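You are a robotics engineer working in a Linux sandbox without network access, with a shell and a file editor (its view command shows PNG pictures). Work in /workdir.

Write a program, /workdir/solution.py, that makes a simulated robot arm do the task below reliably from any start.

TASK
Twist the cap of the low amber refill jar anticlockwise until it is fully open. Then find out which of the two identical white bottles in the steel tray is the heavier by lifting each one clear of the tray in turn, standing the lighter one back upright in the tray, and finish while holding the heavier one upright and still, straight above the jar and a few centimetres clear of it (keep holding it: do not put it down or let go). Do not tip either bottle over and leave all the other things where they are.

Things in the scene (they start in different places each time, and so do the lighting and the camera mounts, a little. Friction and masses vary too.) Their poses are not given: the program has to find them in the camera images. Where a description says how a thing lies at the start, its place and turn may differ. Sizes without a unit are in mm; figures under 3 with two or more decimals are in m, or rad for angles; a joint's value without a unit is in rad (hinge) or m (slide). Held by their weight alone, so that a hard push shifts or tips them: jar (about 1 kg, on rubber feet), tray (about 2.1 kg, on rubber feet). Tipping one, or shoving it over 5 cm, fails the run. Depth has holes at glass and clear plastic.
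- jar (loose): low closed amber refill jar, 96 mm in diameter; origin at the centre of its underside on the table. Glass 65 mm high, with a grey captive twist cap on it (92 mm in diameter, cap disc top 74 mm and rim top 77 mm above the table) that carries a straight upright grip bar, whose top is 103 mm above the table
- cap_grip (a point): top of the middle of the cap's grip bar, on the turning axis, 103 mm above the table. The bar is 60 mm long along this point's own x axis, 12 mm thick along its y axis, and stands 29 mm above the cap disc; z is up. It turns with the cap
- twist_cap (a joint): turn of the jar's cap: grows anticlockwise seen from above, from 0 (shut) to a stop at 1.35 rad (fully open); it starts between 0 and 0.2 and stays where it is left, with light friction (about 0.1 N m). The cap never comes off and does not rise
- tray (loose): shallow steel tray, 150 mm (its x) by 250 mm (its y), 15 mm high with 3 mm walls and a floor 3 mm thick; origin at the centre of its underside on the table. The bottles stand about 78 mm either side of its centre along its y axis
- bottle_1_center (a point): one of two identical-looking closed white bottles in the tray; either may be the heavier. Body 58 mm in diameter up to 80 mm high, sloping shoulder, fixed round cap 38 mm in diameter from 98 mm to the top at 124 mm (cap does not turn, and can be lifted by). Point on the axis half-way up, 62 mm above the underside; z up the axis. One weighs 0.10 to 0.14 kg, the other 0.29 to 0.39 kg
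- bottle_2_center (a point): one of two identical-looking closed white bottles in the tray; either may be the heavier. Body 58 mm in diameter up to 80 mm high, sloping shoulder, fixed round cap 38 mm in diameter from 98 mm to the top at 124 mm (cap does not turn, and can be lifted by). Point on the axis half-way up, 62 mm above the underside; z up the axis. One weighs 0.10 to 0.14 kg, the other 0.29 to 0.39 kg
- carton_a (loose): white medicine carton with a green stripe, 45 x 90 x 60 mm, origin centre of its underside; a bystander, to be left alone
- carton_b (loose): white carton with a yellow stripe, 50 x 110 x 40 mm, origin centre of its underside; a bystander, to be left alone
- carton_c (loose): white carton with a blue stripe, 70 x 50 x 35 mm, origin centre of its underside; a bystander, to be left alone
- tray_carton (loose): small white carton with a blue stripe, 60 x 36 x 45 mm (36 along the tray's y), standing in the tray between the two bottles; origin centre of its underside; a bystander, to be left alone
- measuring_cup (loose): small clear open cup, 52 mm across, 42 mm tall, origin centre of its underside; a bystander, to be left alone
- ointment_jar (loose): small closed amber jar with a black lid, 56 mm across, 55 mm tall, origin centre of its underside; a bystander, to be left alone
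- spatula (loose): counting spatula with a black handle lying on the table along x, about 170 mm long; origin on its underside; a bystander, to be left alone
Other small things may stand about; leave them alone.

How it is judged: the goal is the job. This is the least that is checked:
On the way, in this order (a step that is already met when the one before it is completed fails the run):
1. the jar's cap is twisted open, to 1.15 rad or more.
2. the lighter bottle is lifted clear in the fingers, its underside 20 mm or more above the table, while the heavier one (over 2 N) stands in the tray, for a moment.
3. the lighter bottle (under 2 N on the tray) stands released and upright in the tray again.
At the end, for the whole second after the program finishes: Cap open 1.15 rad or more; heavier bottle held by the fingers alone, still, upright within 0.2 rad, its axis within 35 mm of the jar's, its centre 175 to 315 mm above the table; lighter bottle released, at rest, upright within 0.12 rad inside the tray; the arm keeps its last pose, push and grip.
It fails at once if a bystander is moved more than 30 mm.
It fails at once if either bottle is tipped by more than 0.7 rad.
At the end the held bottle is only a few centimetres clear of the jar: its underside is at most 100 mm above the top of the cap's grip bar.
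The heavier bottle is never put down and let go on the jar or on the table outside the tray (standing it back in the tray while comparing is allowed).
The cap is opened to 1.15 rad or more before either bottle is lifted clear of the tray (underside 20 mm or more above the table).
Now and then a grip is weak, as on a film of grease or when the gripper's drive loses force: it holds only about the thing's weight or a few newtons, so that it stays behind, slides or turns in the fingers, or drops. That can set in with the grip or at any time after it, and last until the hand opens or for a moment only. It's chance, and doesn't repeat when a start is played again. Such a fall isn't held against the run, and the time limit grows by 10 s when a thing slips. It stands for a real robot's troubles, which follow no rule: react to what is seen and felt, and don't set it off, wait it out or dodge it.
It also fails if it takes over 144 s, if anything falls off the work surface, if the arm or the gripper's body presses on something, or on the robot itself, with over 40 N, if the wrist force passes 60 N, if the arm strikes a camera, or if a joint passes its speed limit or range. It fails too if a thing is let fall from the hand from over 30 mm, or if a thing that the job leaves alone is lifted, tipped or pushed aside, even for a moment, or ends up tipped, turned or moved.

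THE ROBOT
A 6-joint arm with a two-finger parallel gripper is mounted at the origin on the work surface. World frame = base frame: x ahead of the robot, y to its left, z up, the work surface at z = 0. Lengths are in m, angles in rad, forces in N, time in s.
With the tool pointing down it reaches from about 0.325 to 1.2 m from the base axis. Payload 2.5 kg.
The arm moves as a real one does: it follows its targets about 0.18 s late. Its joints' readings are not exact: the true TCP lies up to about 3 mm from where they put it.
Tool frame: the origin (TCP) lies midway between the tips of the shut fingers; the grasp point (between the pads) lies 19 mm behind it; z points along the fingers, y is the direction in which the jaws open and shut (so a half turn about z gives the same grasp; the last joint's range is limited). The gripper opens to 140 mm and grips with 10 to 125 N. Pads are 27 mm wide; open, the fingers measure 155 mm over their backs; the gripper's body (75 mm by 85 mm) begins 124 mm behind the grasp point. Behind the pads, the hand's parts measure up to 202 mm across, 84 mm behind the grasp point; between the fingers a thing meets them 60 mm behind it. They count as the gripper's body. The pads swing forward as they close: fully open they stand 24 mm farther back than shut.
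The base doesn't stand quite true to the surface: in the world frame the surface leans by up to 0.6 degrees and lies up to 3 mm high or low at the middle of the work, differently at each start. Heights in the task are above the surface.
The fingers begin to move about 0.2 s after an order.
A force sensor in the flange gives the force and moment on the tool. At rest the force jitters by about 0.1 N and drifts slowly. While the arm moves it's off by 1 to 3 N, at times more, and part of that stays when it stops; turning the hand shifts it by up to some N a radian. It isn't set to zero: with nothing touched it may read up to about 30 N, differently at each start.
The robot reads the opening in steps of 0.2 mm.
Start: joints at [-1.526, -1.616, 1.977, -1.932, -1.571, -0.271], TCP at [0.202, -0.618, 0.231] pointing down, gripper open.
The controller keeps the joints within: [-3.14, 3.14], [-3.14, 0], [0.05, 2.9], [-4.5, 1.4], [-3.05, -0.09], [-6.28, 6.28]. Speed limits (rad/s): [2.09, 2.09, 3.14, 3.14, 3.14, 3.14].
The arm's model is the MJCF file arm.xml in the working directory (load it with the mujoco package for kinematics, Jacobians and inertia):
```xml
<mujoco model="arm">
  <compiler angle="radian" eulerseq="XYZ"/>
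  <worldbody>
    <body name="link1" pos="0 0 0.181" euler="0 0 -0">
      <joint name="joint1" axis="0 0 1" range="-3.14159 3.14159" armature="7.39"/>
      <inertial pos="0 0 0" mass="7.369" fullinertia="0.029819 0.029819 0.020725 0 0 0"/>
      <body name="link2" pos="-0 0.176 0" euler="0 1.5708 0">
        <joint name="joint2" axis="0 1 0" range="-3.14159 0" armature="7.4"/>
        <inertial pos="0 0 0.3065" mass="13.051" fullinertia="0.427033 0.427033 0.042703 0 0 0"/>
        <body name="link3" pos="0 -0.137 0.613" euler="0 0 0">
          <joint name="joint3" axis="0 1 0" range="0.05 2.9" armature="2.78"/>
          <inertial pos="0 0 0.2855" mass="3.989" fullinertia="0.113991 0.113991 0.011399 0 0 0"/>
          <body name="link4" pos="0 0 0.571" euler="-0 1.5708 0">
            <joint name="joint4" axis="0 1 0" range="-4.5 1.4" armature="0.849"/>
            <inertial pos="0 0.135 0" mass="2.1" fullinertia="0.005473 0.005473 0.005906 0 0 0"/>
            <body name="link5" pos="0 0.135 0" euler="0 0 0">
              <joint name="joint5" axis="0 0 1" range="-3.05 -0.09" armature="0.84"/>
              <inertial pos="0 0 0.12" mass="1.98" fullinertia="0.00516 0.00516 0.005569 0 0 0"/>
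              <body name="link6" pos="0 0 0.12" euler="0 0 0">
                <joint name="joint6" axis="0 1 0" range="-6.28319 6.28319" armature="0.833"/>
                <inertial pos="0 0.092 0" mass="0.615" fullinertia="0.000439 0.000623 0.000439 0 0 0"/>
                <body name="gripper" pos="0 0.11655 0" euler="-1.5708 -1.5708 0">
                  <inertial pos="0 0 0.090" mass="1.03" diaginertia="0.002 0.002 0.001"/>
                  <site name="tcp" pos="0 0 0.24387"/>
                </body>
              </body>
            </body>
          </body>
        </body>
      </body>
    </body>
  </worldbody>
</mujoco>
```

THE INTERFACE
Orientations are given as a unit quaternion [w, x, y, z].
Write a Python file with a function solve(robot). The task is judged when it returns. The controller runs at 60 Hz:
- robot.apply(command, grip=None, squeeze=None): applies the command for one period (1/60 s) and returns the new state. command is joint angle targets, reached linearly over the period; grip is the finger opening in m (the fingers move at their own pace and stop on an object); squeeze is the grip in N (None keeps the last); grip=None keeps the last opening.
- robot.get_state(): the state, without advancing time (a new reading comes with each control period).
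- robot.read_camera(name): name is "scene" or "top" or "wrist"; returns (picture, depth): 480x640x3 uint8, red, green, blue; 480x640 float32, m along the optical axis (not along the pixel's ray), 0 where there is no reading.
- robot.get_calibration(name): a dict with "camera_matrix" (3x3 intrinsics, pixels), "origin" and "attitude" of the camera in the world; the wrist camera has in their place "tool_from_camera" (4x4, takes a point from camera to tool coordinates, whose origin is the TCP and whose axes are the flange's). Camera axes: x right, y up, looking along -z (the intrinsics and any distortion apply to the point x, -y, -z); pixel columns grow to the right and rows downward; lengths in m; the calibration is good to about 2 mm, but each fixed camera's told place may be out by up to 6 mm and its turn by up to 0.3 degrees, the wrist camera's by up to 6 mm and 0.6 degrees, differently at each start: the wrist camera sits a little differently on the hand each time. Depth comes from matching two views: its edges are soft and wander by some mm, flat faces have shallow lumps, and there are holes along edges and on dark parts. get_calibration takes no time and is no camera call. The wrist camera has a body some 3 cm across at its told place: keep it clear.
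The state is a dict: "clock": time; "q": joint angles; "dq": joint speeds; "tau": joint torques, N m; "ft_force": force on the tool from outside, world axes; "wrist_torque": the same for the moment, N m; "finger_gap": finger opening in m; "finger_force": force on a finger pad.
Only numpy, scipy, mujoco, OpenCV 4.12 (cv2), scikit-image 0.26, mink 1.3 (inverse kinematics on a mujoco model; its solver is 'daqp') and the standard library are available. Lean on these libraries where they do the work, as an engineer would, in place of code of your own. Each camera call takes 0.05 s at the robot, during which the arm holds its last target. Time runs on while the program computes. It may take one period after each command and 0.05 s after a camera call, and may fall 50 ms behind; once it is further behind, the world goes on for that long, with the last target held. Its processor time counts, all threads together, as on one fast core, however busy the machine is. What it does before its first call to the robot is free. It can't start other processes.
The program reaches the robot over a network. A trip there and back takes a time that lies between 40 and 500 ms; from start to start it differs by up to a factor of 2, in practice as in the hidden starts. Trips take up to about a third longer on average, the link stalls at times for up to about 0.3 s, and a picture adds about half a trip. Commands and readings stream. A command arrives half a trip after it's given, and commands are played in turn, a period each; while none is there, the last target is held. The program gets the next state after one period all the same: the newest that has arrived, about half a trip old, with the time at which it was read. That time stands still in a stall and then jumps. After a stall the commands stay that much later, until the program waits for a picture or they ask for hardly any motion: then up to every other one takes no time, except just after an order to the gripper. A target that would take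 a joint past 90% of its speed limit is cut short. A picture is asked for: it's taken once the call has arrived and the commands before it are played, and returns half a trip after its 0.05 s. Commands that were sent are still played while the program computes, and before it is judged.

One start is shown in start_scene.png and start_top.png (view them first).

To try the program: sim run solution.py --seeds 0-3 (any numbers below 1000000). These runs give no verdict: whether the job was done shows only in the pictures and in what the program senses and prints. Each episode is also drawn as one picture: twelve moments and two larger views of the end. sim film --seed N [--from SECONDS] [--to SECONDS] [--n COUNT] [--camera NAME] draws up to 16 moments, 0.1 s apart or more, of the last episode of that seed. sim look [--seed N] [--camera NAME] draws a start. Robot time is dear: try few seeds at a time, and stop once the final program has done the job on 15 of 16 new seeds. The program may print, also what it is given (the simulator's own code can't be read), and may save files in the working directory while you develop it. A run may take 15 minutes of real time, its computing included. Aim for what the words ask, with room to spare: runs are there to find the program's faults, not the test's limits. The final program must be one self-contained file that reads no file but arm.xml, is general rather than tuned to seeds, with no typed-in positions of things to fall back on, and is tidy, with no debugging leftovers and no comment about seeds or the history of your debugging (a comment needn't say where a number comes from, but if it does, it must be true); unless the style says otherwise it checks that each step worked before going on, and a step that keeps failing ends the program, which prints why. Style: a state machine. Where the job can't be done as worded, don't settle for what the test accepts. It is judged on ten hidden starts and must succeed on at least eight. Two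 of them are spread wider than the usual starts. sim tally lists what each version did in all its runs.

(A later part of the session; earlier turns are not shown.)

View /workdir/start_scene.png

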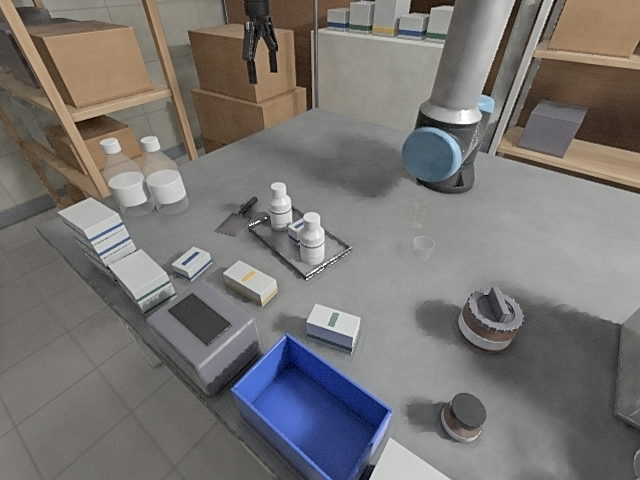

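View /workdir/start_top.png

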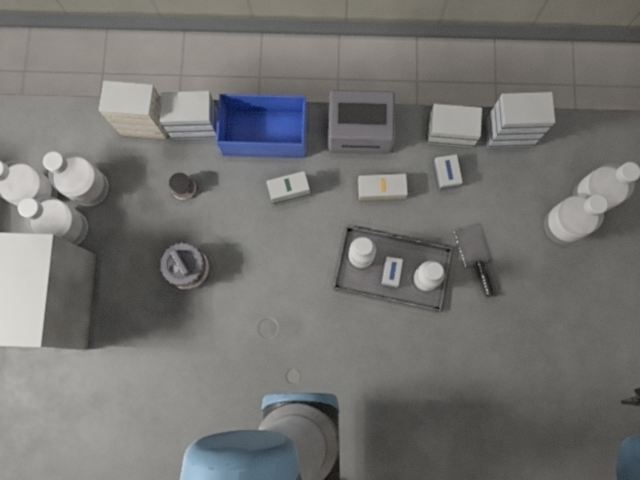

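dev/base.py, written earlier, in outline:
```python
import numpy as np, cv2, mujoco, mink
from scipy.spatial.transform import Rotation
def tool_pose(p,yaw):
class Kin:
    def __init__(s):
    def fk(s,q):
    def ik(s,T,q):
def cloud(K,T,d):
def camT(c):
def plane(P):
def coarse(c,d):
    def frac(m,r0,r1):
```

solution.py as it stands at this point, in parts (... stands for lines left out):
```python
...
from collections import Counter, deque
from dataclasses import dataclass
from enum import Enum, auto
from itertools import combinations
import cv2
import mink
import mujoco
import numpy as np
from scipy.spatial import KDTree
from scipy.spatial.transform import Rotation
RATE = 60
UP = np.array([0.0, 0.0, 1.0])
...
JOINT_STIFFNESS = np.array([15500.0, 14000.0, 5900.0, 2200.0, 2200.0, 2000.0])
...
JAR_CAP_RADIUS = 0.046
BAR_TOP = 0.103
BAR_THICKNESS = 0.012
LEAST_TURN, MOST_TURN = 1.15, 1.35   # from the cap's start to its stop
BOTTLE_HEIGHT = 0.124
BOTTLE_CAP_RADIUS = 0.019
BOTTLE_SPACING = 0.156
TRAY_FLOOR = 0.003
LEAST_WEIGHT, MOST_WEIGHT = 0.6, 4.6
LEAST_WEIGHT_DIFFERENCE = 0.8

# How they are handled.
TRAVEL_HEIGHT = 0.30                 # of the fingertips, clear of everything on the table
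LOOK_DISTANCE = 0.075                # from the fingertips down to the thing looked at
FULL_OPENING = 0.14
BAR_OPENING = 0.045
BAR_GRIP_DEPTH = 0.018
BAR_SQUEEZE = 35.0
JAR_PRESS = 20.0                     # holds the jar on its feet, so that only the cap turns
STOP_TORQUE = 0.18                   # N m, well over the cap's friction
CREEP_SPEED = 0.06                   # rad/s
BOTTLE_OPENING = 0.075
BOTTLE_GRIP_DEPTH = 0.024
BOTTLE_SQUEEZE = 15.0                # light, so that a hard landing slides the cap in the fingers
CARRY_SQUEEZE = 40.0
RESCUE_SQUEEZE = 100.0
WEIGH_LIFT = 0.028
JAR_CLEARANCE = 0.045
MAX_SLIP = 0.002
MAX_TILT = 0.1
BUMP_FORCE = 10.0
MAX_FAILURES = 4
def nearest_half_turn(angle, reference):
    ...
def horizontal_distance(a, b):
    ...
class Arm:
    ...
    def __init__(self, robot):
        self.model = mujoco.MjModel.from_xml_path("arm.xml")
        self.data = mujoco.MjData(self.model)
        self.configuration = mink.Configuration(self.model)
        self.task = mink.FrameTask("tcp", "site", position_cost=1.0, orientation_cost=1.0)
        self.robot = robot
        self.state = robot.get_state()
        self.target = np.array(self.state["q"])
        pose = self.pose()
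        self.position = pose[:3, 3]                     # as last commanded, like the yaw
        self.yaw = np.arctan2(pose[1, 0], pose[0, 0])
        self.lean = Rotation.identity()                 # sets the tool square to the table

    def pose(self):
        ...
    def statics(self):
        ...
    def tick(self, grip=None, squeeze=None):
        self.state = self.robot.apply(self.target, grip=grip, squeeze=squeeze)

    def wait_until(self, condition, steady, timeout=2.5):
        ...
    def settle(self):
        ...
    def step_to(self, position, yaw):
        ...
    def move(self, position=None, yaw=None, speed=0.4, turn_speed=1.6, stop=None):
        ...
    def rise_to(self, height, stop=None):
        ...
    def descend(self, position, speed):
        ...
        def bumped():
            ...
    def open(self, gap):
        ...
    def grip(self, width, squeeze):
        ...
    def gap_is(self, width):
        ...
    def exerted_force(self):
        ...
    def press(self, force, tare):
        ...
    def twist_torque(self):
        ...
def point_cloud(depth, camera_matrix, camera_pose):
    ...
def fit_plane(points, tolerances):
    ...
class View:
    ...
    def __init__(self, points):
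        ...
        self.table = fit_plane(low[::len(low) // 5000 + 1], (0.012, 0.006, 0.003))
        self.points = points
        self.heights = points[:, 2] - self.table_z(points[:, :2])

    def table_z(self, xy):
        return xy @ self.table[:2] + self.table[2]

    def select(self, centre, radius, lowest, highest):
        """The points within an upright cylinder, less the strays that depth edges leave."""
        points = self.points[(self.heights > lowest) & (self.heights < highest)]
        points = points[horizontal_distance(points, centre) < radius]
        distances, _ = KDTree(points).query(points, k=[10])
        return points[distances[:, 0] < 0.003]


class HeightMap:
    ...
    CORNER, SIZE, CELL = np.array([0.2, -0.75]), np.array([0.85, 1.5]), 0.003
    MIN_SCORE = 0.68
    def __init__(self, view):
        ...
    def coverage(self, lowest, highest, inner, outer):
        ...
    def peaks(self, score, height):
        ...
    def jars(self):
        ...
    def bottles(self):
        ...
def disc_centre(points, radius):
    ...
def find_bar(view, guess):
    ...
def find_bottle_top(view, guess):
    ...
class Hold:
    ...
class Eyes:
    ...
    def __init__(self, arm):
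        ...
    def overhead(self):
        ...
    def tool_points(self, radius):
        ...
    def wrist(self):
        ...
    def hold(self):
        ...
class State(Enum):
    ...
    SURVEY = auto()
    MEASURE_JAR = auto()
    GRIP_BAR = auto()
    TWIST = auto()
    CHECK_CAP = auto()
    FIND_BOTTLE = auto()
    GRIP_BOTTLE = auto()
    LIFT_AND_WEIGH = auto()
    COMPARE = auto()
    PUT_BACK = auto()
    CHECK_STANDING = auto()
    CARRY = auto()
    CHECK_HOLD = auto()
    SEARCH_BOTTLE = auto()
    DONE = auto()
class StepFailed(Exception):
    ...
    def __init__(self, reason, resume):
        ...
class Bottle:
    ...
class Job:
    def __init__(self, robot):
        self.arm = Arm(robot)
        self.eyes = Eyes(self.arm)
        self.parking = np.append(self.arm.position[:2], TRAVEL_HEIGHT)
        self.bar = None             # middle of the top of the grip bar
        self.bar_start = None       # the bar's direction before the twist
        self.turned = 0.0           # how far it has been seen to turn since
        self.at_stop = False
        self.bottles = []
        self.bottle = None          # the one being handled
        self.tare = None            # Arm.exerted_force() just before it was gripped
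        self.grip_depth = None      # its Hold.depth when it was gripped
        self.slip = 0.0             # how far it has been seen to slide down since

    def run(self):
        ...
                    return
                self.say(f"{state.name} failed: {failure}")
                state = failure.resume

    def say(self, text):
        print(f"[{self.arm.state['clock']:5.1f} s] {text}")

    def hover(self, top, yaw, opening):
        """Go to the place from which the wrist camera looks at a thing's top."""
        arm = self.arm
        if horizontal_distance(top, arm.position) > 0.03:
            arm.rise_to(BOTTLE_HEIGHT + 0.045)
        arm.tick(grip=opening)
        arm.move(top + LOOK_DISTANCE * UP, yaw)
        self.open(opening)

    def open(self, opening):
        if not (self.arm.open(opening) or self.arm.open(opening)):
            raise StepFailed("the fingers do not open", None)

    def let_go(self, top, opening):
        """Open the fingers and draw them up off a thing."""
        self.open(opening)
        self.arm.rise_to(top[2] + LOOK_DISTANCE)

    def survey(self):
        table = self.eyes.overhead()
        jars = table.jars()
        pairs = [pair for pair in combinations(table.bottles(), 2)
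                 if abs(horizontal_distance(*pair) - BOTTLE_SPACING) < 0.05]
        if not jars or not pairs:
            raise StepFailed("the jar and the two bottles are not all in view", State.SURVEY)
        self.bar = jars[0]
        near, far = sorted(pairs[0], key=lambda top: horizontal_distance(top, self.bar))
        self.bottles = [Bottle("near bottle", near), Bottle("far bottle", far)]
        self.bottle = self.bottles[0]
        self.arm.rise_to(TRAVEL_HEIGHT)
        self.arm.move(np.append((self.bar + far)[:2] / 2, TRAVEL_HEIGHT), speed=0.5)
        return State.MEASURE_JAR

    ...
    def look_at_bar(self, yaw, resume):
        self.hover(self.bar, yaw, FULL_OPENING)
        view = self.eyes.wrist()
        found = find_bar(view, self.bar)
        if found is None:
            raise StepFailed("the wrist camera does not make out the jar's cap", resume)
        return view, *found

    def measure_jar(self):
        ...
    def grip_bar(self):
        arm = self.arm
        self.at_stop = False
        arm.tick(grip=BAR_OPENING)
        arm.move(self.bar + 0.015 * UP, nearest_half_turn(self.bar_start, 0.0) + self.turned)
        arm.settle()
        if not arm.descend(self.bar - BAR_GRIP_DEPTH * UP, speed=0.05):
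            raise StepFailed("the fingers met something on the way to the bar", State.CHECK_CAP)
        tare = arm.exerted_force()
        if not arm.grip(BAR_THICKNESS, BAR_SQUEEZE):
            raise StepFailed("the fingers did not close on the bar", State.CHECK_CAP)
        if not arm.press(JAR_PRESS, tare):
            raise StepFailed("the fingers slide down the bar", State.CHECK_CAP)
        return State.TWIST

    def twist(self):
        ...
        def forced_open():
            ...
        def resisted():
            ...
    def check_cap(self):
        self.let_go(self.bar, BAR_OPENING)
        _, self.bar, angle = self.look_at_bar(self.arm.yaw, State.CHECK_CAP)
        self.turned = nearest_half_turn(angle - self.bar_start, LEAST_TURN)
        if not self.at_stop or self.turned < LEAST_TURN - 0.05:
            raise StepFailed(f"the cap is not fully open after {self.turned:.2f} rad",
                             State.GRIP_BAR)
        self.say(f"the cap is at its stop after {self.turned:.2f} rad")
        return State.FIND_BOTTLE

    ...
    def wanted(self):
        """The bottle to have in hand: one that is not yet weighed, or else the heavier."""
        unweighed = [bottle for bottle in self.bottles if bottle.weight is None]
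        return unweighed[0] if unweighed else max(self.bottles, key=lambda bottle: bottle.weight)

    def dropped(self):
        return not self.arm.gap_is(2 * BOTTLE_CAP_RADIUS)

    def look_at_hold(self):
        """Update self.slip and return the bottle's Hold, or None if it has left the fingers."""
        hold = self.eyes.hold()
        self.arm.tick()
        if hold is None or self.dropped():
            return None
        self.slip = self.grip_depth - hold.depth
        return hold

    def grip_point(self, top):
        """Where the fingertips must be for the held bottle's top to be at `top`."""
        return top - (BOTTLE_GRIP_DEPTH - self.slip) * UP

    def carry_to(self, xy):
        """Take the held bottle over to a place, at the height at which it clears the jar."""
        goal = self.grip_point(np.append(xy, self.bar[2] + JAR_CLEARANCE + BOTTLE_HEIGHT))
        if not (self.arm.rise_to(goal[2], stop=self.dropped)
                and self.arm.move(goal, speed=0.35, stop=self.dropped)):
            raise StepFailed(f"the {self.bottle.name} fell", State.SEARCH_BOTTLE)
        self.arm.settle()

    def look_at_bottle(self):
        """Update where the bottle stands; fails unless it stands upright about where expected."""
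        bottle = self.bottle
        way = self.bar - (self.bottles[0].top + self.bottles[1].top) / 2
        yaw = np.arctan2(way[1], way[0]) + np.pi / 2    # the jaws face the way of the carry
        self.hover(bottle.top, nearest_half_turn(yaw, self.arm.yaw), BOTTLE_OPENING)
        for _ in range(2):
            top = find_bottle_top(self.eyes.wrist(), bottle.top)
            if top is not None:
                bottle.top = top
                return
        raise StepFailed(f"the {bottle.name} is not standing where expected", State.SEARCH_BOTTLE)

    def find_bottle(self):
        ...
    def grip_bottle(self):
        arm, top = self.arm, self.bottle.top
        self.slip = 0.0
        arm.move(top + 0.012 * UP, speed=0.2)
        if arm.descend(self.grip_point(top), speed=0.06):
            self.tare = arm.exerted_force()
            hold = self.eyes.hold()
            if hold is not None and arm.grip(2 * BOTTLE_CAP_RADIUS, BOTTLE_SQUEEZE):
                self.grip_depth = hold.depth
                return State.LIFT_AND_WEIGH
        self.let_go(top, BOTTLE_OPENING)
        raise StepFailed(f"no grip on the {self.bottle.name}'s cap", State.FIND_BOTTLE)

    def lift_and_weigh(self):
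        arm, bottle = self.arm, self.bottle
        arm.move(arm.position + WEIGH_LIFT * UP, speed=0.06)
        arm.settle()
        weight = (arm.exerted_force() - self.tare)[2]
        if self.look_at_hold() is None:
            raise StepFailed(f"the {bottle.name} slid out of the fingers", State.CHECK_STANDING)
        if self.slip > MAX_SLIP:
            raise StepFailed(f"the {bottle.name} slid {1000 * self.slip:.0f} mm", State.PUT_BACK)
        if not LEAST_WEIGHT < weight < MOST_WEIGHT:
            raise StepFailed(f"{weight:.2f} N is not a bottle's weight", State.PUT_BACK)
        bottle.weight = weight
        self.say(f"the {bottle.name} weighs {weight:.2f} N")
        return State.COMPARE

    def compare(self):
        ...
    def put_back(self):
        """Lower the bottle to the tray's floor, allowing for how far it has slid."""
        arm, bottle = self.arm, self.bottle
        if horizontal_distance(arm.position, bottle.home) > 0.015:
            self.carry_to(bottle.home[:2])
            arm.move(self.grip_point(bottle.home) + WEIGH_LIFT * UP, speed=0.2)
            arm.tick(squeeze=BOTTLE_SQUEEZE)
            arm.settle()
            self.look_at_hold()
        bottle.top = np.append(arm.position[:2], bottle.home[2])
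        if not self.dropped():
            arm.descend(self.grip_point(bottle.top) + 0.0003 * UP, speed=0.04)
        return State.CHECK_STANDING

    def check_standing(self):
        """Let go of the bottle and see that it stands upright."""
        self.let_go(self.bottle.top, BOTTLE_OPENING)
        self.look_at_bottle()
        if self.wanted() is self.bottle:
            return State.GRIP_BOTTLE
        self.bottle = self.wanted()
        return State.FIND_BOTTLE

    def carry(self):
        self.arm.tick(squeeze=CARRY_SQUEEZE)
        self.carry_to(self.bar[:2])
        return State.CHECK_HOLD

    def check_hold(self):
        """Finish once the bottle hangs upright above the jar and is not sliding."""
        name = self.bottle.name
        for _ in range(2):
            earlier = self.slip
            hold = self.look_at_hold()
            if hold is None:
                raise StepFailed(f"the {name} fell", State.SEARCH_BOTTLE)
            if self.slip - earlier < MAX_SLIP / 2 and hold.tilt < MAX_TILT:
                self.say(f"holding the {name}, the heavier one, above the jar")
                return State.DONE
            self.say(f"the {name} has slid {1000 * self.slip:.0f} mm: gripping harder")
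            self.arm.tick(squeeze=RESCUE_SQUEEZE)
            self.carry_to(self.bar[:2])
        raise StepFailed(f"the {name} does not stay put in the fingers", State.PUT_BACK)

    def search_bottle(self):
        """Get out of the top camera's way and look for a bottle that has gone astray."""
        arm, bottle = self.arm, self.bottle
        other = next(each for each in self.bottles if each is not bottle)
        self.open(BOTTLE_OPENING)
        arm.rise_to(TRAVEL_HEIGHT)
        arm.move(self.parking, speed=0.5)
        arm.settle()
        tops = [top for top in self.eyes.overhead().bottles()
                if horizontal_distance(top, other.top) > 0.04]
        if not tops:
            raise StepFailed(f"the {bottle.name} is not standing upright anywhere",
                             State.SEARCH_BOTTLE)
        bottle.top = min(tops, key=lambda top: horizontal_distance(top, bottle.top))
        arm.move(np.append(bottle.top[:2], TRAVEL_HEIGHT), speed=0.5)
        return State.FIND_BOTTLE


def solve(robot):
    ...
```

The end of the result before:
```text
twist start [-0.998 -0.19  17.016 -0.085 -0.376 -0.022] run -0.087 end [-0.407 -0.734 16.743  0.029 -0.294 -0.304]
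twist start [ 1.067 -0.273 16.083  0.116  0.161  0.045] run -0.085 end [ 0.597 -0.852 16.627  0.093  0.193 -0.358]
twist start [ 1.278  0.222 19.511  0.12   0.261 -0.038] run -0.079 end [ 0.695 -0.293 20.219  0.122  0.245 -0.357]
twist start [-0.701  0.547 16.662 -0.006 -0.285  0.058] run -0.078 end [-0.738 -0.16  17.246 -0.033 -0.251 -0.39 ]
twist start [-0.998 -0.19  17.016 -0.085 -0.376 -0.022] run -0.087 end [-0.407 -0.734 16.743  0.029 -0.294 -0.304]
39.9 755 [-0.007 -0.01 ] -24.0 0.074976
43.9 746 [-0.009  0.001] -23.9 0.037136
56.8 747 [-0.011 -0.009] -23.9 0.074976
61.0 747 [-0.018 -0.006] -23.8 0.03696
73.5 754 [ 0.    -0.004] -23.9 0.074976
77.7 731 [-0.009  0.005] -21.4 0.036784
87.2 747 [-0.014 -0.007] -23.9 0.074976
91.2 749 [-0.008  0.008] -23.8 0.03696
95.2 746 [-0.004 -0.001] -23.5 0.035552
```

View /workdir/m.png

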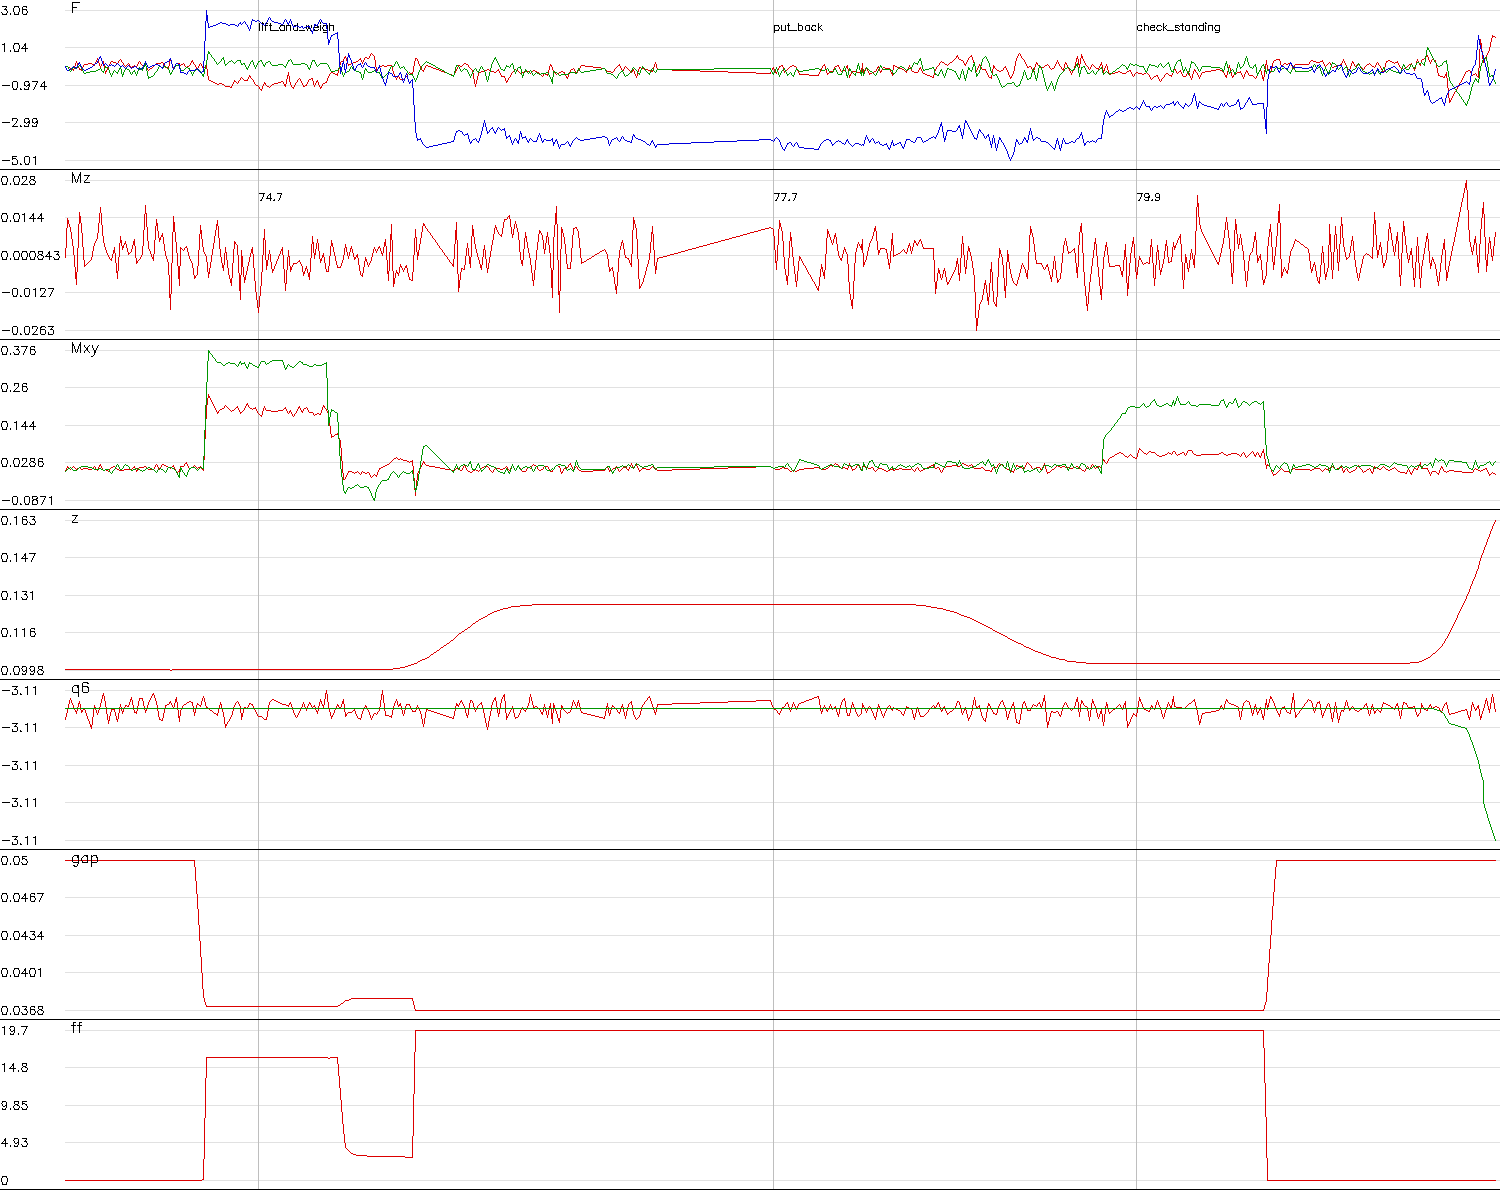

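```bash
cd /workdir; cat > dev/t8.py <<'E'
import sys,pickle,glob; sys.path.insert(0,'dev'); sys.path.insert(0,'.')
from base import *
import solution as S
def peaks(self,score,h):
    o=[]
    for _ in range(4):
        r,c=np.unravel_index(score.argmax(),score.shape); o.append(f'({.2+r*.003:.2f},{-.75+c*.003:.2f}) {score.max():.2f}'); cv2.circle(score,(int(c),int(r)),15,0.,-1)
    return o
S.HeightMap.peaks=peaks
for f in sorted(glob.glob('data/r_*')+glob.glob('data/p1*')):
    p=pickle.load(open(f,'rb'))['pics'][0]
    P=S.point_cloud(p['d'],p['cal']['camera_matrix'],camT(p['cal'])); H=S.HeightMap(S.View(P[P[:,0]>.2]))
    print(H.jars()[:2],H.bottles()[:3])
E
python dev/t8.py
```

```text
['(0.43,0.22) 0.89', '(0.88,-0.31) 0.59'] ['(0.57,-0.18) 0.94', '(0.55,-0.33) 0.84', '(0.87,0.26) 0.57']
['(0.54,0.20) 0.94', '(0.88,-0.34) 0.55'] ['(0.48,-0.15) 0.97', '(0.48,-0.31) 0.94', '(0.88,0.26) 0.62']
['(0.57,0.34) 0.89', '(0.88,-0.31) 0.57'] ['(0.60,-0.05) 0.92', '(0.66,-0.20) 0.89', '(0.87,0.27) 0.55']
['(0.50,0.28) 0.87', '(0.88,-0.32) 0.59'] ['(0.59,-0.19) 0.91', '(0.63,-0.04) 0.82', '(0.87,0.26) 0.58']
['(0.47,0.13) 0.93', '(0.88,-0.32) 0.61'] ['(0.48,-0.24) 0.95', '(0.53,-0.38) 0.91', '(0.88,0.27) 0.54']
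['(0.67,0.09) 0.89', '(0.88,-0.31) 0.59'] ['(0.56,-0.05) 0.85', '(0.57,-0.20) 0.85', '(0.88,0.26) 0.53']
['(0.61,0.15) 0.92', '(0.88,-0.31) 0.60'] ['(0.49,-0.08) 0.96', '(0.51,-0.24) 0.95', '(0.88,0.26) 0.58']
['(0.55,0.37) 0.89', '(0.88,-0.31) 0.60'] ['(0.56,-0.17) 0.91', '(0.62,-0.32) 0.84', '(0.88,0.26) 0.59']
```

```bash
cd /workdir; python - <<'E'
s=open('solution.py').read()
def rep(a,b):
    global s
    assert s.count(a)==1,a
    s=s.replace(a,b)
rep("FULL_OPENING = 0.14\nBAR_OPENING = 0.045\n","FULL_OPENING = 0.14\nOPEN_HAND_RADIUS = 0.115             # with a margin\nBAR_OPENING = 0.034\n")
rep("return points[distances[:, 0] < 0.003]","return points[distances[:, 0] < 0.0035]")
rep('''    def select(self''','''    def highest_z(self, centre, radius):
        return self.points[horizontal_distance(self.points, centre) < radius, 2].max()

    def select(self''')
rep('''        self.lean = Rotation.identity()                 # sets the tool square to the table
''','''        self.lean = Rotation.identity()                 # sets the tool square to the table
        self.squeeze = 0.0
''')
rep('''        self.state = self.robot.apply(self.target, grip=grip, squeeze=squeeze)
''','''        self.state = self.robot.apply(self.target, grip=grip, squeeze=squeeze)
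''')
rep('''        self.squeeze = 0.0
''','')
rep('''        self.bar_start = None ''','''        self.bar_look = None        # the wrist camera's look distance for it
        self.bar_start = None ''')
rep('''    def hover(self, top, yaw, opening):
        """Go to the place from which the wrist camera looks at a thing's top."""
        arm = self.arm
        if horizontal_distance(top, arm.position) > 0.03:
            arm.rise_to(BOTTLE_HEIGHT + 0.045)
        arm.tick(grip=opening)
        arm.move(top + LOOK_DISTANCE * UP, yaw)
        self.open(opening)
''','''    def hover(self, position, yaw, opening):
        """Go to a place from which the wrist camera is to look, with the fingers out of its way."""
        self.arm.tick(grip=opening)
        self.arm.move(position, yaw)
        self.open(opening)
''')
rep('''    def let_go(self, top, opening):
        """Open the fingers and draw them up off a thing."""
        self.open(opening)
        self.arm.rise_to(top[2] + LOOK_DISTANCE)
''','''    def let_go(self, opening, height):
        """Open the fingers and draw them up off a thing."""
        self.open(opening)
        self.arm.rise_to(height)
''')
rep("        self.bar_look = None        # the wrist camera's look distance for it\n","        self.jar_look_z = None      # fingertip height for looking at it, clear of its neighbours\n")
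rep('''        self.bar = jars[0]
''','''        self.bar = jars[0]
        self.jar_look_z = np.clip(table.view.highest_z(self.bar, OPEN_HAND_RADIUS),
                                  self.bar[2] + LOOK_DISTANCE, TRAVEL_HEIGHT)
''')
rep("self.hover(self.bar, yaw, FULL_OPENING)","self.hover(np.append(self.bar[:2], self.jar_look_z), yaw, FULL_OPENING)")
rep("        arm.tick(grip=BAR_OPENING)\n","        self.open(BAR_OPENING)\n")
rep("self.let_go(self.bar, BAR_OPENING)","self.let_go(BAR_OPENING, self.jar_look_z)")
rep("        self.hover(bottle.top, nearest_half_turn(yaw, self.arm.yaw), BOTTLE_OPENING)\n",
"        self.hover(bottle.top + LOOK_DISTANCE * UP, nearest_half_turn(yaw, self.arm.yaw),\n                   BOTTLE_OPENING)\n")
rep("self.let_go(top, BOTTLE_OPENING)","self.let_go(BOTTLE_OPENING, top[2] + LOOK_DISTANCE)")
rep("self.let_go(self.bottle.top, BOTTLE_OPENING)","self.let_go(BOTTLE_OPENING, self.bottle.top[2] + LOOK_DISTANCE)")
rep('''        self.open(BOTTLE_OPENING)
        arm.rise_to(TRAVEL_HEIGHT)
''','''        self.let_go(BOTTLE_OPENING, TRAVEL_HEIGHT)
''')
rep('''        self.say(f"the cap is at its stop after {self.turned:.2f} rad")
''','''        self.say(f"the cap is at its stop after {self.turned:.2f} rad")
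''')
rep('''    def look_at_hold(self):''','''    def grip_is_weak(self):
        return self.arm.state["finger_force"] < BOTTLE_SQUEEZE / 2

    def look_at_hold(self):''')
rep('''        if not LEAST_WEIGHT < weight''','''        if self.grip_is_weak():
            raise StepFailed("the gripper has lost its force", State.PUT_BACK)
        if not LEAST_WEIGHT < weight''')
rep('''            self.carry_to(bottle.home[:2])
            arm.move(self.grip_point(bottle.home) + WEIGH_LIFT * UP, speed=0.2)
''','''            self.carry_to(bottle.home[:2])
        bottle.top = np.append(arm.position[:2], bottle.home[2])
        weighing_point = self.grip_point(bottle.top) + WEIGH_LIFT * UP
        if arm.position[2] > weighing_point[2] + 0.005:
            arm.move(weighing_point, speed=0.2)
''')
rep('''            self.look_at_hold()
        bottle.top = np.append(arm.position[:2], bottle.home[2])
''','''            self.look_at_hold()
''')
rep('''        self.arm.tick(squeeze=CARRY_SQUEEZE)
        self.carry_to(self.bar[:2])
''','''        self.arm.tick(squeeze=CARRY_SQUEEZE)
        if not self.arm.rise_to(self.carry_point(self.bar[:2])[2], stop=self.grip_is_weak):
            raise StepFailed("the grip gave way above the tray", State.PUT_BACK)
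        self.carry_to(self.bar[:2])
''')
rep('''    def carry_to(self, xy):
        """Take the held bottle over to a place, at the height at which it clears the jar."""
        goal = self.grip_point(np.append(xy, self.bar[2] + JAR_CLEARANCE + BOTTLE_HEIGHT))
''','''    def carry_point(self, xy):
        """The same for the held bottle to be over a place, at the height that clears the jar."""
        return self.grip_point(np.append(xy, self.bar[2] + JAR_CLEARANCE + BOTTLE_HEIGHT))

    def carry_to(self, xy):
        goal = self.carry_point(xy)
''')
open('solution.py','w').write(s)
E
sed -n '/def rise_to/,/def descend/p;/def put_back/,/def check_standing/p' solution.py
```

```text
    def rise_to(self, height, stop=None):
        return (self.position[2] >= height
                or self.move(np.append(self.position[:2], height), speed=0.22, stop=stop))

    def descend(self, position, speed):
    def put_back(self):
        """Lower the bottle to the tray's floor, allowing for how far it has slid."""
        arm, bottle = self.arm, self.bottle
        if horizontal_distance(arm.position, bottle.home) > 0.015:
            self.carry_to(bottle.home[:2])
        bottle.top = np.append(arm.position[:2], bottle.home[2])
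        weighing_point = self.grip_point(bottle.top) + WEIGH_LIFT * UP
        if arm.position[2] > weighing_point[2] + 0.005:
            arm.move(weighing_point, speed=0.2)
            arm.tick(squeeze=BOTTLE_SQUEEZE)
            arm.settle()
            self.look_at_hold()
        if not self.dropped():
            arm.descend(self.grip_point(bottle.top) + 0.0003 * UP, speed=0.04)
        return State.CHECK_STANDING

    def check_standing(self):
```

```bash
cd /workdir; python - <<'E'
s=open('solution.py').read()
def rep(a,b):
    global s
    assert s.count(a)==1,a
    s=s.replace(a,b)
rep("return (self.position[2] >= height\n","return (self.position[2] > height - 0.001\n")
rep('''        weighing_point = self.grip_point(bottle.top) + WEIGH_LIFT * UP
        if arm.position[2] > weighing_point[2] + 0.005:
            arm.move(weighing_point, speed=0.2)
''','''        just_above = self.grip_point(bottle.top) + (WEIGH_LIFT + 0.007) * UP
        if arm.position[2] > just_above[2]:
            arm.move(just_above, speed=0.2, stop=self.dropped)
''')
rep('''slid out of the fingers", State.CHECK_STANDING)''','''slid out of the fingers", State.PUT_BACK)''')
rep('''            if hold is None:
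                raise StepFailed(f"the {name} fell", State.SEARCH_BOTTLE)
            if self.slip - earlier < MAX_SLIP / 2 and hold.tilt < MAX_TILT:
''','''            if self.dropped():
                raise StepFailed(f"the {name} fell", State.SEARCH_BOTTLE)
            if hold is not None and self.slip - earlier < MAX_SLIP / 2 and hold.tilt < MAX_TILT:
''')
rep('''f"the {name} has slid {1000 * self.slip:.0f} mm: gripping harder"''','''f"the {name} has shifted in the fingers: gripping harder"''')
rep("or None if it has left the fingers","or None if it is not seen held")
open('solution.py','w').write(s)
E
cat > dev/faultA.py <<'E'
# high jar look, interrupted twist, lost bottle (search), failed final hold (put back from the jar)
exec(open('/workdir/dev/run.py').read())
import numpy as np
J=mod.Job
mod.View.highest_z=lambda s,c,r:0.4
n=dict(gap=0,find=0,hold=0)
_tw=J.twist
def tw(self):
    if not n['gap']:
        n['gap']=1; y=self.arm.yaw; g=self.arm.gap_is
        self.arm.gap_is=lambda w: g(w) and self.arm.yaw<y+.5
        try: return _tw(self)
        finally: del self.arm.gap_is
    return _tw(self)
J.twist=tw
_f=mod.find_bottle_top
def f(v,g):
    n['find']+=1
    return None if n['find'] in (3,4) else _f(v,g)
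mod.find_bottle_top=f
_c=J.check_hold
def c(self):
    if not n['hold']:
        n['hold']=1; mod.MAX_TILT=-1
        try: return _c(self)
        finally: mod.MAX_TILT=.1
    return _c(self)
J.check_hold=c
E
cat > dev/faultB.py <<'E'
# real drop: fingers opened early in the carry's rise
exec(open('/workdir/dev/run.py').read())
import numpy as np
J=mod.Job; n=dict(c=0)
_c=J.carry
def c(self):
    if not n['c']:
        n['c']=1; a=self.arm; t=a.tick; k=[0]
        def tick(grip=None,squeeze=None):
            k[0]+=1; t(grip=.045 if k[0]==10 else 0. if k[0]==30 else grip,squeeze=squeeze)
        a.tick=tick
    return _c(self)
J.carry=c
E
sim run dev/faultA.py --seeds 11; sim run dev/faultB.py --seeds 13
```

```text
seed 11: ran (116.84 s, 0.23 s of it while the program computed)
  peaks (forces smoothed over 0.04 s; joint_speed as a share of its limit): {'wrist_N': 17.24, 'joint_speed': 0.51}
  printed:
    [ 22.4 s] TWIST failed: the bar turned in the fingers
    [ 26.5 s] CHECK_CAP failed: the cap is not fully open after 0.48 rad
    [ 46.5 s] the cap is at its stop after 1.35 rad
    [ 58.2 s] the near bottle weighs 0.94 N
    [ 66.4 s] FIND_BOTTLE failed: the far bottle is not standing where expected
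    [ 82.6 s] the far bottle weighs 2.80 N
    [ 87.9 s] the far bottle has shifted in the fingers: gripping harder
    [ 89.3 s] the far bottle has shifted in the fingers: gripping harder
    [ 90.0 s] CHECK_HOLD failed: the far bottle does not stay put in the fingers
    [109.7 s] the far bottle weighs 2.79 N
    [115.1 s] holding the far bottle, the heavier one, above the jar
    saved /workdir/data/r_334483.pkl
seed 11 drawn, picture: /workdir/pics/film_13_11.png
1 run
seed 13: ran (89.56 s, 0.3 s of it while the program computed)
  peaks (forces smoothed over 0.04 s; joint_speed as a share of its limit): {'wrist_N': 20.94, 'joint_speed': 0.51}
  printed:
    [ 37.0 s] the cap is at its stop after 1.36 rad
    [ 50.1 s] the near bottle weighs 1.14 N
    [ 67.1 s] the far bottle weighs 3.12 N
    [ 68.0 s] CARRY failed: the grip gave way above the tray
    [ 81.3 s] the far bottle weighs 3.13 N
    [ 87.7 s] holding the far bottle, the heavier one, above the jar
    saved /workdir/data/r_361947.pkl
seed 13 drawn, picture: /workdir/pics/film_14_13.png
1 run
```

View /workdir/pics/film_13_11.png

```bash
cd /workdir; cat solution.py | sed -n '/^class Job/,$p'; awk 'length>100' solution.py
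```

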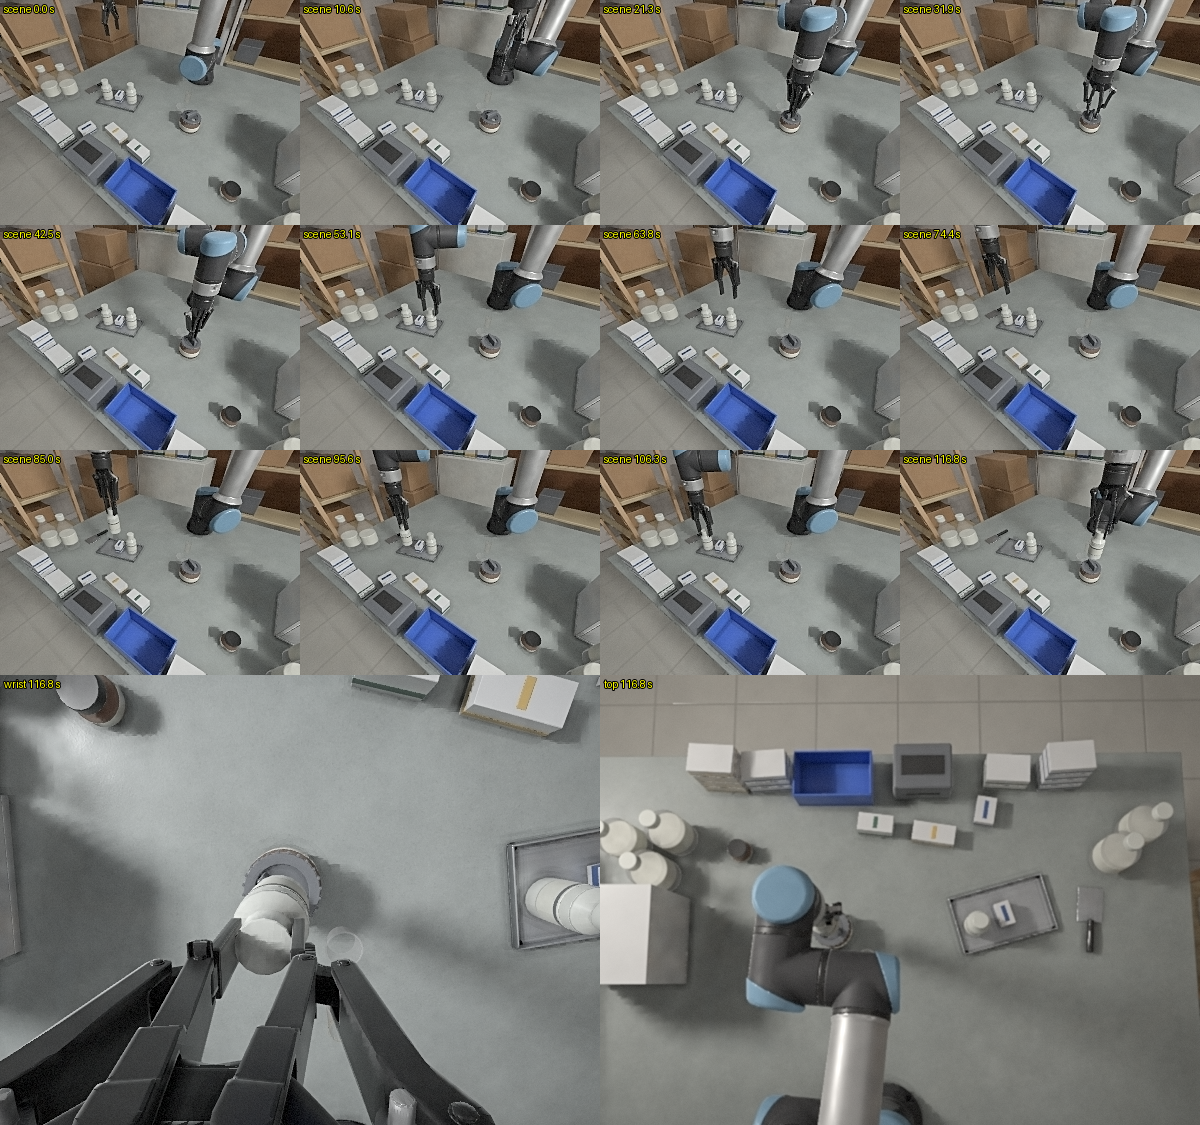

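```text
class Job:
    def __init__(self, robot):
        self.arm = Arm(robot)
        self.eyes = Eyes(self.arm)
        self.parking = np.append(self.arm.position[:2], TRAVEL_HEIGHT)
        self.bar = None             # middle of the top of the grip bar
        self.jar_look_z = None      # fingertip height for looking at it, clear of its neighbours
        self.bar_start = None       # the bar's direction before the twist
        self.turned = 0.0           # how far it has been seen to turn since
        self.at_stop = False
        self.bottles = []
        self.bottle = None          # the one being handled
        self.tare = None            # Arm.exerted_force() just before it was gripped
        self.grip_depth = None      # its Hold.depth when it was gripped
        self.slip = 0.0             # how far it has been seen to slide down since

    def run(self):
        state, failures = State.SURVEY, Counter()
        while state is not State.DONE:
            try:
                state = getattr(self, state.name.lower())()
            except StepFailed as failure:
                failures[state] += 1
                if failures[state] >= MAX_FAILURES or failure.resume is None:
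                    self.say(f"giving up in {state.name}: {failure}")
                    return
                self.say(f"{state.name} failed: {failure}")
                state = failure.resume

    def say(self, text):
        print(f"[{self.arm.state['clock']:5.1f} s] {text}")

    def hover(self, position, yaw, opening):
        """Go to a place from which the wrist camera is to look, with the fingers out of its way."""
        self.arm.tick(grip=opening)
        self.arm.move(position, yaw)
        self.open(opening)

    def open(self, opening):
        if not (self.arm.open(opening) or self.arm.open(opening)):
            raise StepFailed("the fingers do not open", None)

    def let_go(self, opening, height):
        """Open the fingers and draw them up off a thing."""
        self.open(opening)
        self.arm.rise_to(height)

    def survey(self):
        table = self.eyes.overhead()
        jars = table.jars()
        pairs = [pair for pair in combinations(table.bottles(), 2)
                 if abs(horizontal_distance(*pair) - BOTTLE_SPACING) < 0.05]
        if not jars or not pairs:
            raise StepFailed("the jar and the two bottles are not all in view", State.SURVEY)
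        self.bar = jars[0]
        self.jar_look_z = np.clip(table.view.highest_z(self.bar, OPEN_HAND_RADIUS),
                                  self.bar[2] + LOOK_DISTANCE, TRAVEL_HEIGHT)
        near, far = sorted(pairs[0], key=lambda top: horizontal_distance(top, self.bar))
        self.bottles = [Bottle("near bottle", near), Bottle("far bottle", far)]
        self.bottle = self.bottles[0]
        self.arm.rise_to(TRAVEL_HEIGHT)
        self.arm.move(np.append((self.bar + far)[:2] / 2, TRAVEL_HEIGHT), speed=0.5)
        return State.MEASURE_JAR

    # The jar

    def look_at_bar(self, yaw, resume):
        self.hover(np.append(self.bar[:2], self.jar_look_z), yaw, FULL_OPENING)
        view = self.eyes.wrist()
        found = find_bar(view, self.bar)
        if found is None:
            raise StepFailed("the wrist camera does not make out the jar's cap", resume)
        return view, *found

    def measure_jar(self):
        """Look from two sides half a turn apart, which cancels the wrist camera's mount error."""
        yaw = np.copysign(np.pi / 2, self.arm.yaw)
        view_a, bar_a, angle_a = self.look_at_bar(yaw, State.MEASURE_JAR)
        view_b, bar_b, angle_b = self.look_at_bar(-yaw, State.MEASURE_JAR)
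        angle_b = nearest_half_turn(angle_b, angle_a)
        if np.linalg.norm(bar_a - bar_b) > 0.03 or abs(angle_a - angle_b) > 0.15:
            raise StepFailed("the two views of the jar disagree", State.MEASURE_JAR)
        self.bar = (bar_a + bar_b) / 2
        self.bar_start = (angle_a + angle_b) / 2
        self.eyes.mount_correction = self.arm.pose()[:3, :3].T @ (self.bar - bar_b)
        slope = (view_a.table + view_b.table)[:2] / 2
        self.arm.lean = Rotation.from_rotvec([slope[1], -slope[0], 0.0])
        return State.GRIP_BAR

    def grip_bar(self):
        arm = self.arm
        self.at_stop = False
        self.open(BAR_OPENING)
        arm.move(self.bar + 0.015 * UP, nearest_half_turn(self.bar_start, 0.0) + self.turned)
        arm.settle()
        if not arm.descend(self.bar - BAR_GRIP_DEPTH * UP, speed=0.05):
            raise StepFailed("the fingers met something on the way to the bar", State.CHECK_CAP)
        tare = arm.exerted_force()
        if not arm.grip(BAR_THICKNESS, BAR_SQUEEZE):
            raise StepFailed("the fingers did not close on the bar", State.CHECK_CAP)
        if not arm.press(JAR_PRESS, tare):
            raise StepFailed("the fingers slide down the bar", State.CHECK_CAP)
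        return State.TWIST

    def twist(self):
        """Turn briskly while the stop cannot be near, then creep on until it is felt."""
        arm = self.arm
        torques = deque([0.0] * 12, maxlen=12)

        def forced_open():
            return not arm.gap_is(BAR_THICKNESS)

        def resisted():
            torques.append(arm.twist_torque())
            return np.median(torques) > STOP_TORQUE

        free_turn = max(0.0, LEAST_TURN - 0.06 - self.turned)
        arm.move(yaw=arm.yaw + free_turn, turn_speed=0.8, stop=forced_open)
        last_yaw = arm.yaw + MOST_TURN - LEAST_TURN + 0.18
        while arm.yaw < last_yaw:
            if forced_open():
                raise StepFailed("the bar turned in the fingers", State.CHECK_CAP)
            arm.step_to(arm.position, arm.yaw + CREEP_SPEED / RATE)
            if resisted():
                arm.settle()    # speeding up takes torque too, but only the stop's stays at rest
                if arm.wait_until(resisted, steady=0.25, timeout=0.8):
                    self.at_stop = True
                    return State.CHECK_CAP
        raise StepFailed("no stop was felt", State.CHECK_CAP)

    def check_cap(self):
        self.let_go(BAR_OPENING, self.jar_look_z)
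        _, self.bar, angle = self.look_at_bar(self.arm.yaw, State.CHECK_CAP)
        self.turned = nearest_half_turn(angle - self.bar_start, LEAST_TURN)
        if not self.at_stop or self.turned < LEAST_TURN - 0.05:
            raise StepFailed(f"the cap is not fully open after {self.turned:.2f} rad",
                             State.GRIP_BAR)
        self.say(f"the cap is at its stop after {self.turned:.2f} rad")
        return State.FIND_BOTTLE

    # The bottles

    def wanted(self):
        """The bottle to have in hand: one that is not yet weighed, or else the heavier."""
        unweighed = [bottle for bottle in self.bottles if bottle.weight is None]
        return unweighed[0] if unweighed else max(self.bottles, key=lambda bottle: bottle.weight)

    def dropped(self):
        return not self.arm.gap_is(2 * BOTTLE_CAP_RADIUS)

    def grip_is_weak(self):
        return self.arm.state["finger_force"] < BOTTLE_SQUEEZE / 2

    def look_at_hold(self):
        """Update self.slip and return the bottle's Hold, or None if it is not seen held."""
        hold = self.eyes.hold()
        self.arm.tick()
        if hold is None or self.dropped():
            return None
        self.slip = self.grip_depth - hold.depth
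        return hold

    def grip_point(self, top):
        """Where the fingertips must be for the held bottle's top to be at `top`."""
        return top - (BOTTLE_GRIP_DEPTH - self.slip) * UP

    def carry_point(self, xy):
        """The same for the held bottle to be over a place, at the height that clears the jar."""
        return self.grip_point(np.append(xy, self.bar[2] + JAR_CLEARANCE + BOTTLE_HEIGHT))

    def carry_to(self, xy):
        goal = self.carry_point(xy)
        if not (self.arm.rise_to(goal[2], stop=self.dropped)
                and self.arm.move(goal, speed=0.35, stop=self.dropped)):
            raise StepFailed(f"the {self.bottle.name} fell", State.SEARCH_BOTTLE)
        self.arm.settle()

    def look_at_bottle(self):
        """Update where the bottle stands; fails unless it stands upright about where expected."""
        bottle = self.bottle
        way = self.bar - (self.bottles[0].top + self.bottles[1].top) / 2
        yaw = np.arctan2(way[1], way[0]) + np.pi / 2    # the jaws face the way of the carry
        self.hover(bottle.top + LOOK_DISTANCE * UP, nearest_half_turn(yaw, self.arm.yaw),
                   BOTTLE_OPENING)
        for _ in range(2):
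            top = find_bottle_top(self.eyes.wrist(), bottle.top)
            if top is not None:
                bottle.top = top
                return
        raise StepFailed(f"the {bottle.name} is not standing where expected", State.SEARCH_BOTTLE)

    def find_bottle(self):
        self.look_at_bottle()
        if self.bottle.home is None:
            self.bottle.home = self.bottle.top
        return State.GRIP_BOTTLE

    def grip_bottle(self):
        arm, top = self.arm, self.bottle.top
        self.slip = 0.0
        arm.move(top + 0.012 * UP, speed=0.2)
        if arm.descend(self.grip_point(top), speed=0.06):
            self.tare = arm.exerted_force()
            hold = self.eyes.hold()
            if hold is not None and arm.grip(2 * BOTTLE_CAP_RADIUS, BOTTLE_SQUEEZE):
                self.grip_depth = hold.depth
                return State.LIFT_AND_WEIGH
        self.let_go(BOTTLE_OPENING, top[2] + LOOK_DISTANCE)
        raise StepFailed(f"no grip on the {self.bottle.name}'s cap", State.FIND_BOTTLE)

    def lift_and_weigh(self):
        arm, bottle = self.arm, self.bottle
        arm.move(arm.position + WEIGH_LIFT * UP, speed=0.06)
        arm.settle()
        weight = (arm.exerted_force() - self.tare)[2]
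        if self.look_at_hold() is None:
            raise StepFailed(f"the {bottle.name} slid out of the fingers", State.PUT_BACK)
        if self.slip > MAX_SLIP:
            raise StepFailed(f"the {bottle.name} slid {1000 * self.slip:.0f} mm", State.PUT_BACK)
        if self.grip_is_weak():
            raise StepFailed("the gripper has lost its force", State.PUT_BACK)
        if not LEAST_WEIGHT < weight < MOST_WEIGHT:
            raise StepFailed(f"{weight:.2f} N is not a bottle's weight", State.PUT_BACK)
        bottle.weight = weight
        self.say(f"the {bottle.name} weighs {weight:.2f} N")
        return State.COMPARE

    def compare(self):
        weights = [bottle.weight for bottle in self.bottles]
        if None not in weights and abs(weights[0] - weights[1]) < LEAST_WEIGHT_DIFFERENCE:
            for bottle in self.bottles:
                bottle.weight = None
            raise StepFailed("the two weights are too close to tell apart", State.PUT_BACK)
        return State.CARRY if self.wanted() is self.bottle else State.PUT_BACK

    def put_back(self):
        """Lower the bottle to the tray's floor, allowing for how far it has slid."""
        arm, bottle = self.arm, self.bottle
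        if horizontal_distance(arm.position, bottle.home) > 0.015:
            self.carry_to(bottle.home[:2])
        bottle.top = np.append(arm.position[:2], bottle.home[2])
        just_above = self.grip_point(bottle.top) + (WEIGH_LIFT + 0.007) * UP
        if arm.position[2] > just_above[2]:
            arm.move(just_above, speed=0.2, stop=self.dropped)
            arm.tick(squeeze=BOTTLE_SQUEEZE)
            arm.settle()
            self.look_at_hold()
        if not self.dropped():
            arm.descend(self.grip_point(bottle.top) + 0.0003 * UP, speed=0.04)
        return State.CHECK_STANDING

    def check_standing(self):
        """Let go of the bottle and see that it stands upright."""
        self.let_go(BOTTLE_OPENING, self.bottle.top[2] + LOOK_DISTANCE)
        self.look_at_bottle()
        if self.wanted() is self.bottle:
            return State.GRIP_BOTTLE
        self.bottle = self.wanted()
        return State.FIND_BOTTLE

    def carry(self):
        self.arm.tick(squeeze=CARRY_SQUEEZE)
        if not self.arm.rise_to(self.carry_point(self.bar[:2])[2], stop=self.grip_is_weak):
            raise StepFailed("the grip gave way above the tray", State.PUT_BACK)
        self.carry_to(self.bar[:2])
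        return State.CHECK_HOLD

    def check_hold(self):
        """Finish once the bottle hangs upright above the jar and is not sliding."""
        name = self.bottle.name
        for _ in range(2):
            earlier = self.slip
            hold = self.look_at_hold()
            if self.dropped():
                raise StepFailed(f"the {name} fell", State.SEARCH_BOTTLE)
            if hold is not None and self.slip - earlier < MAX_SLIP / 2 and hold.tilt < MAX_TILT:
                self.say(f"holding the {name}, the heavier one, above the jar")
                return State.DONE
            self.say(f"the {name} has shifted in the fingers: gripping harder")
            self.arm.tick(squeeze=RESCUE_SQUEEZE)
            self.carry_to(self.bar[:2])
        raise StepFailed(f"the {name} does not stay put in the fingers", State.PUT_BACK)

    def search_bottle(self):
        """Get out of the top camera's way and look for a bottle that has gone astray."""
        arm, bottle = self.arm, self.bottle
        other = next(each for each in self.bottles if each is not bottle)
        self.let_go(BOTTLE_OPENING, TRAVEL_HEIGHT)
        arm.move(self.parking, speed=0.5)
        arm.settle()
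        tops = [top for top in self.eyes.overhead().bottles()
                if horizontal_distance(top, other.top) > 0.04]
        if not tops:
            raise StepFailed(f"the {bottle.name} is not standing upright anywhere",
                             State.SEARCH_BOTTLE)
        bottle.top = min(tops, key=lambda top: horizontal_distance(top, bottle.top))
        arm.move(np.append(bottle.top[:2], TRAVEL_HEIGHT), speed=0.5)
        return State.FIND_BOTTLE


def solve(robot):
    Job(robot).run()
```

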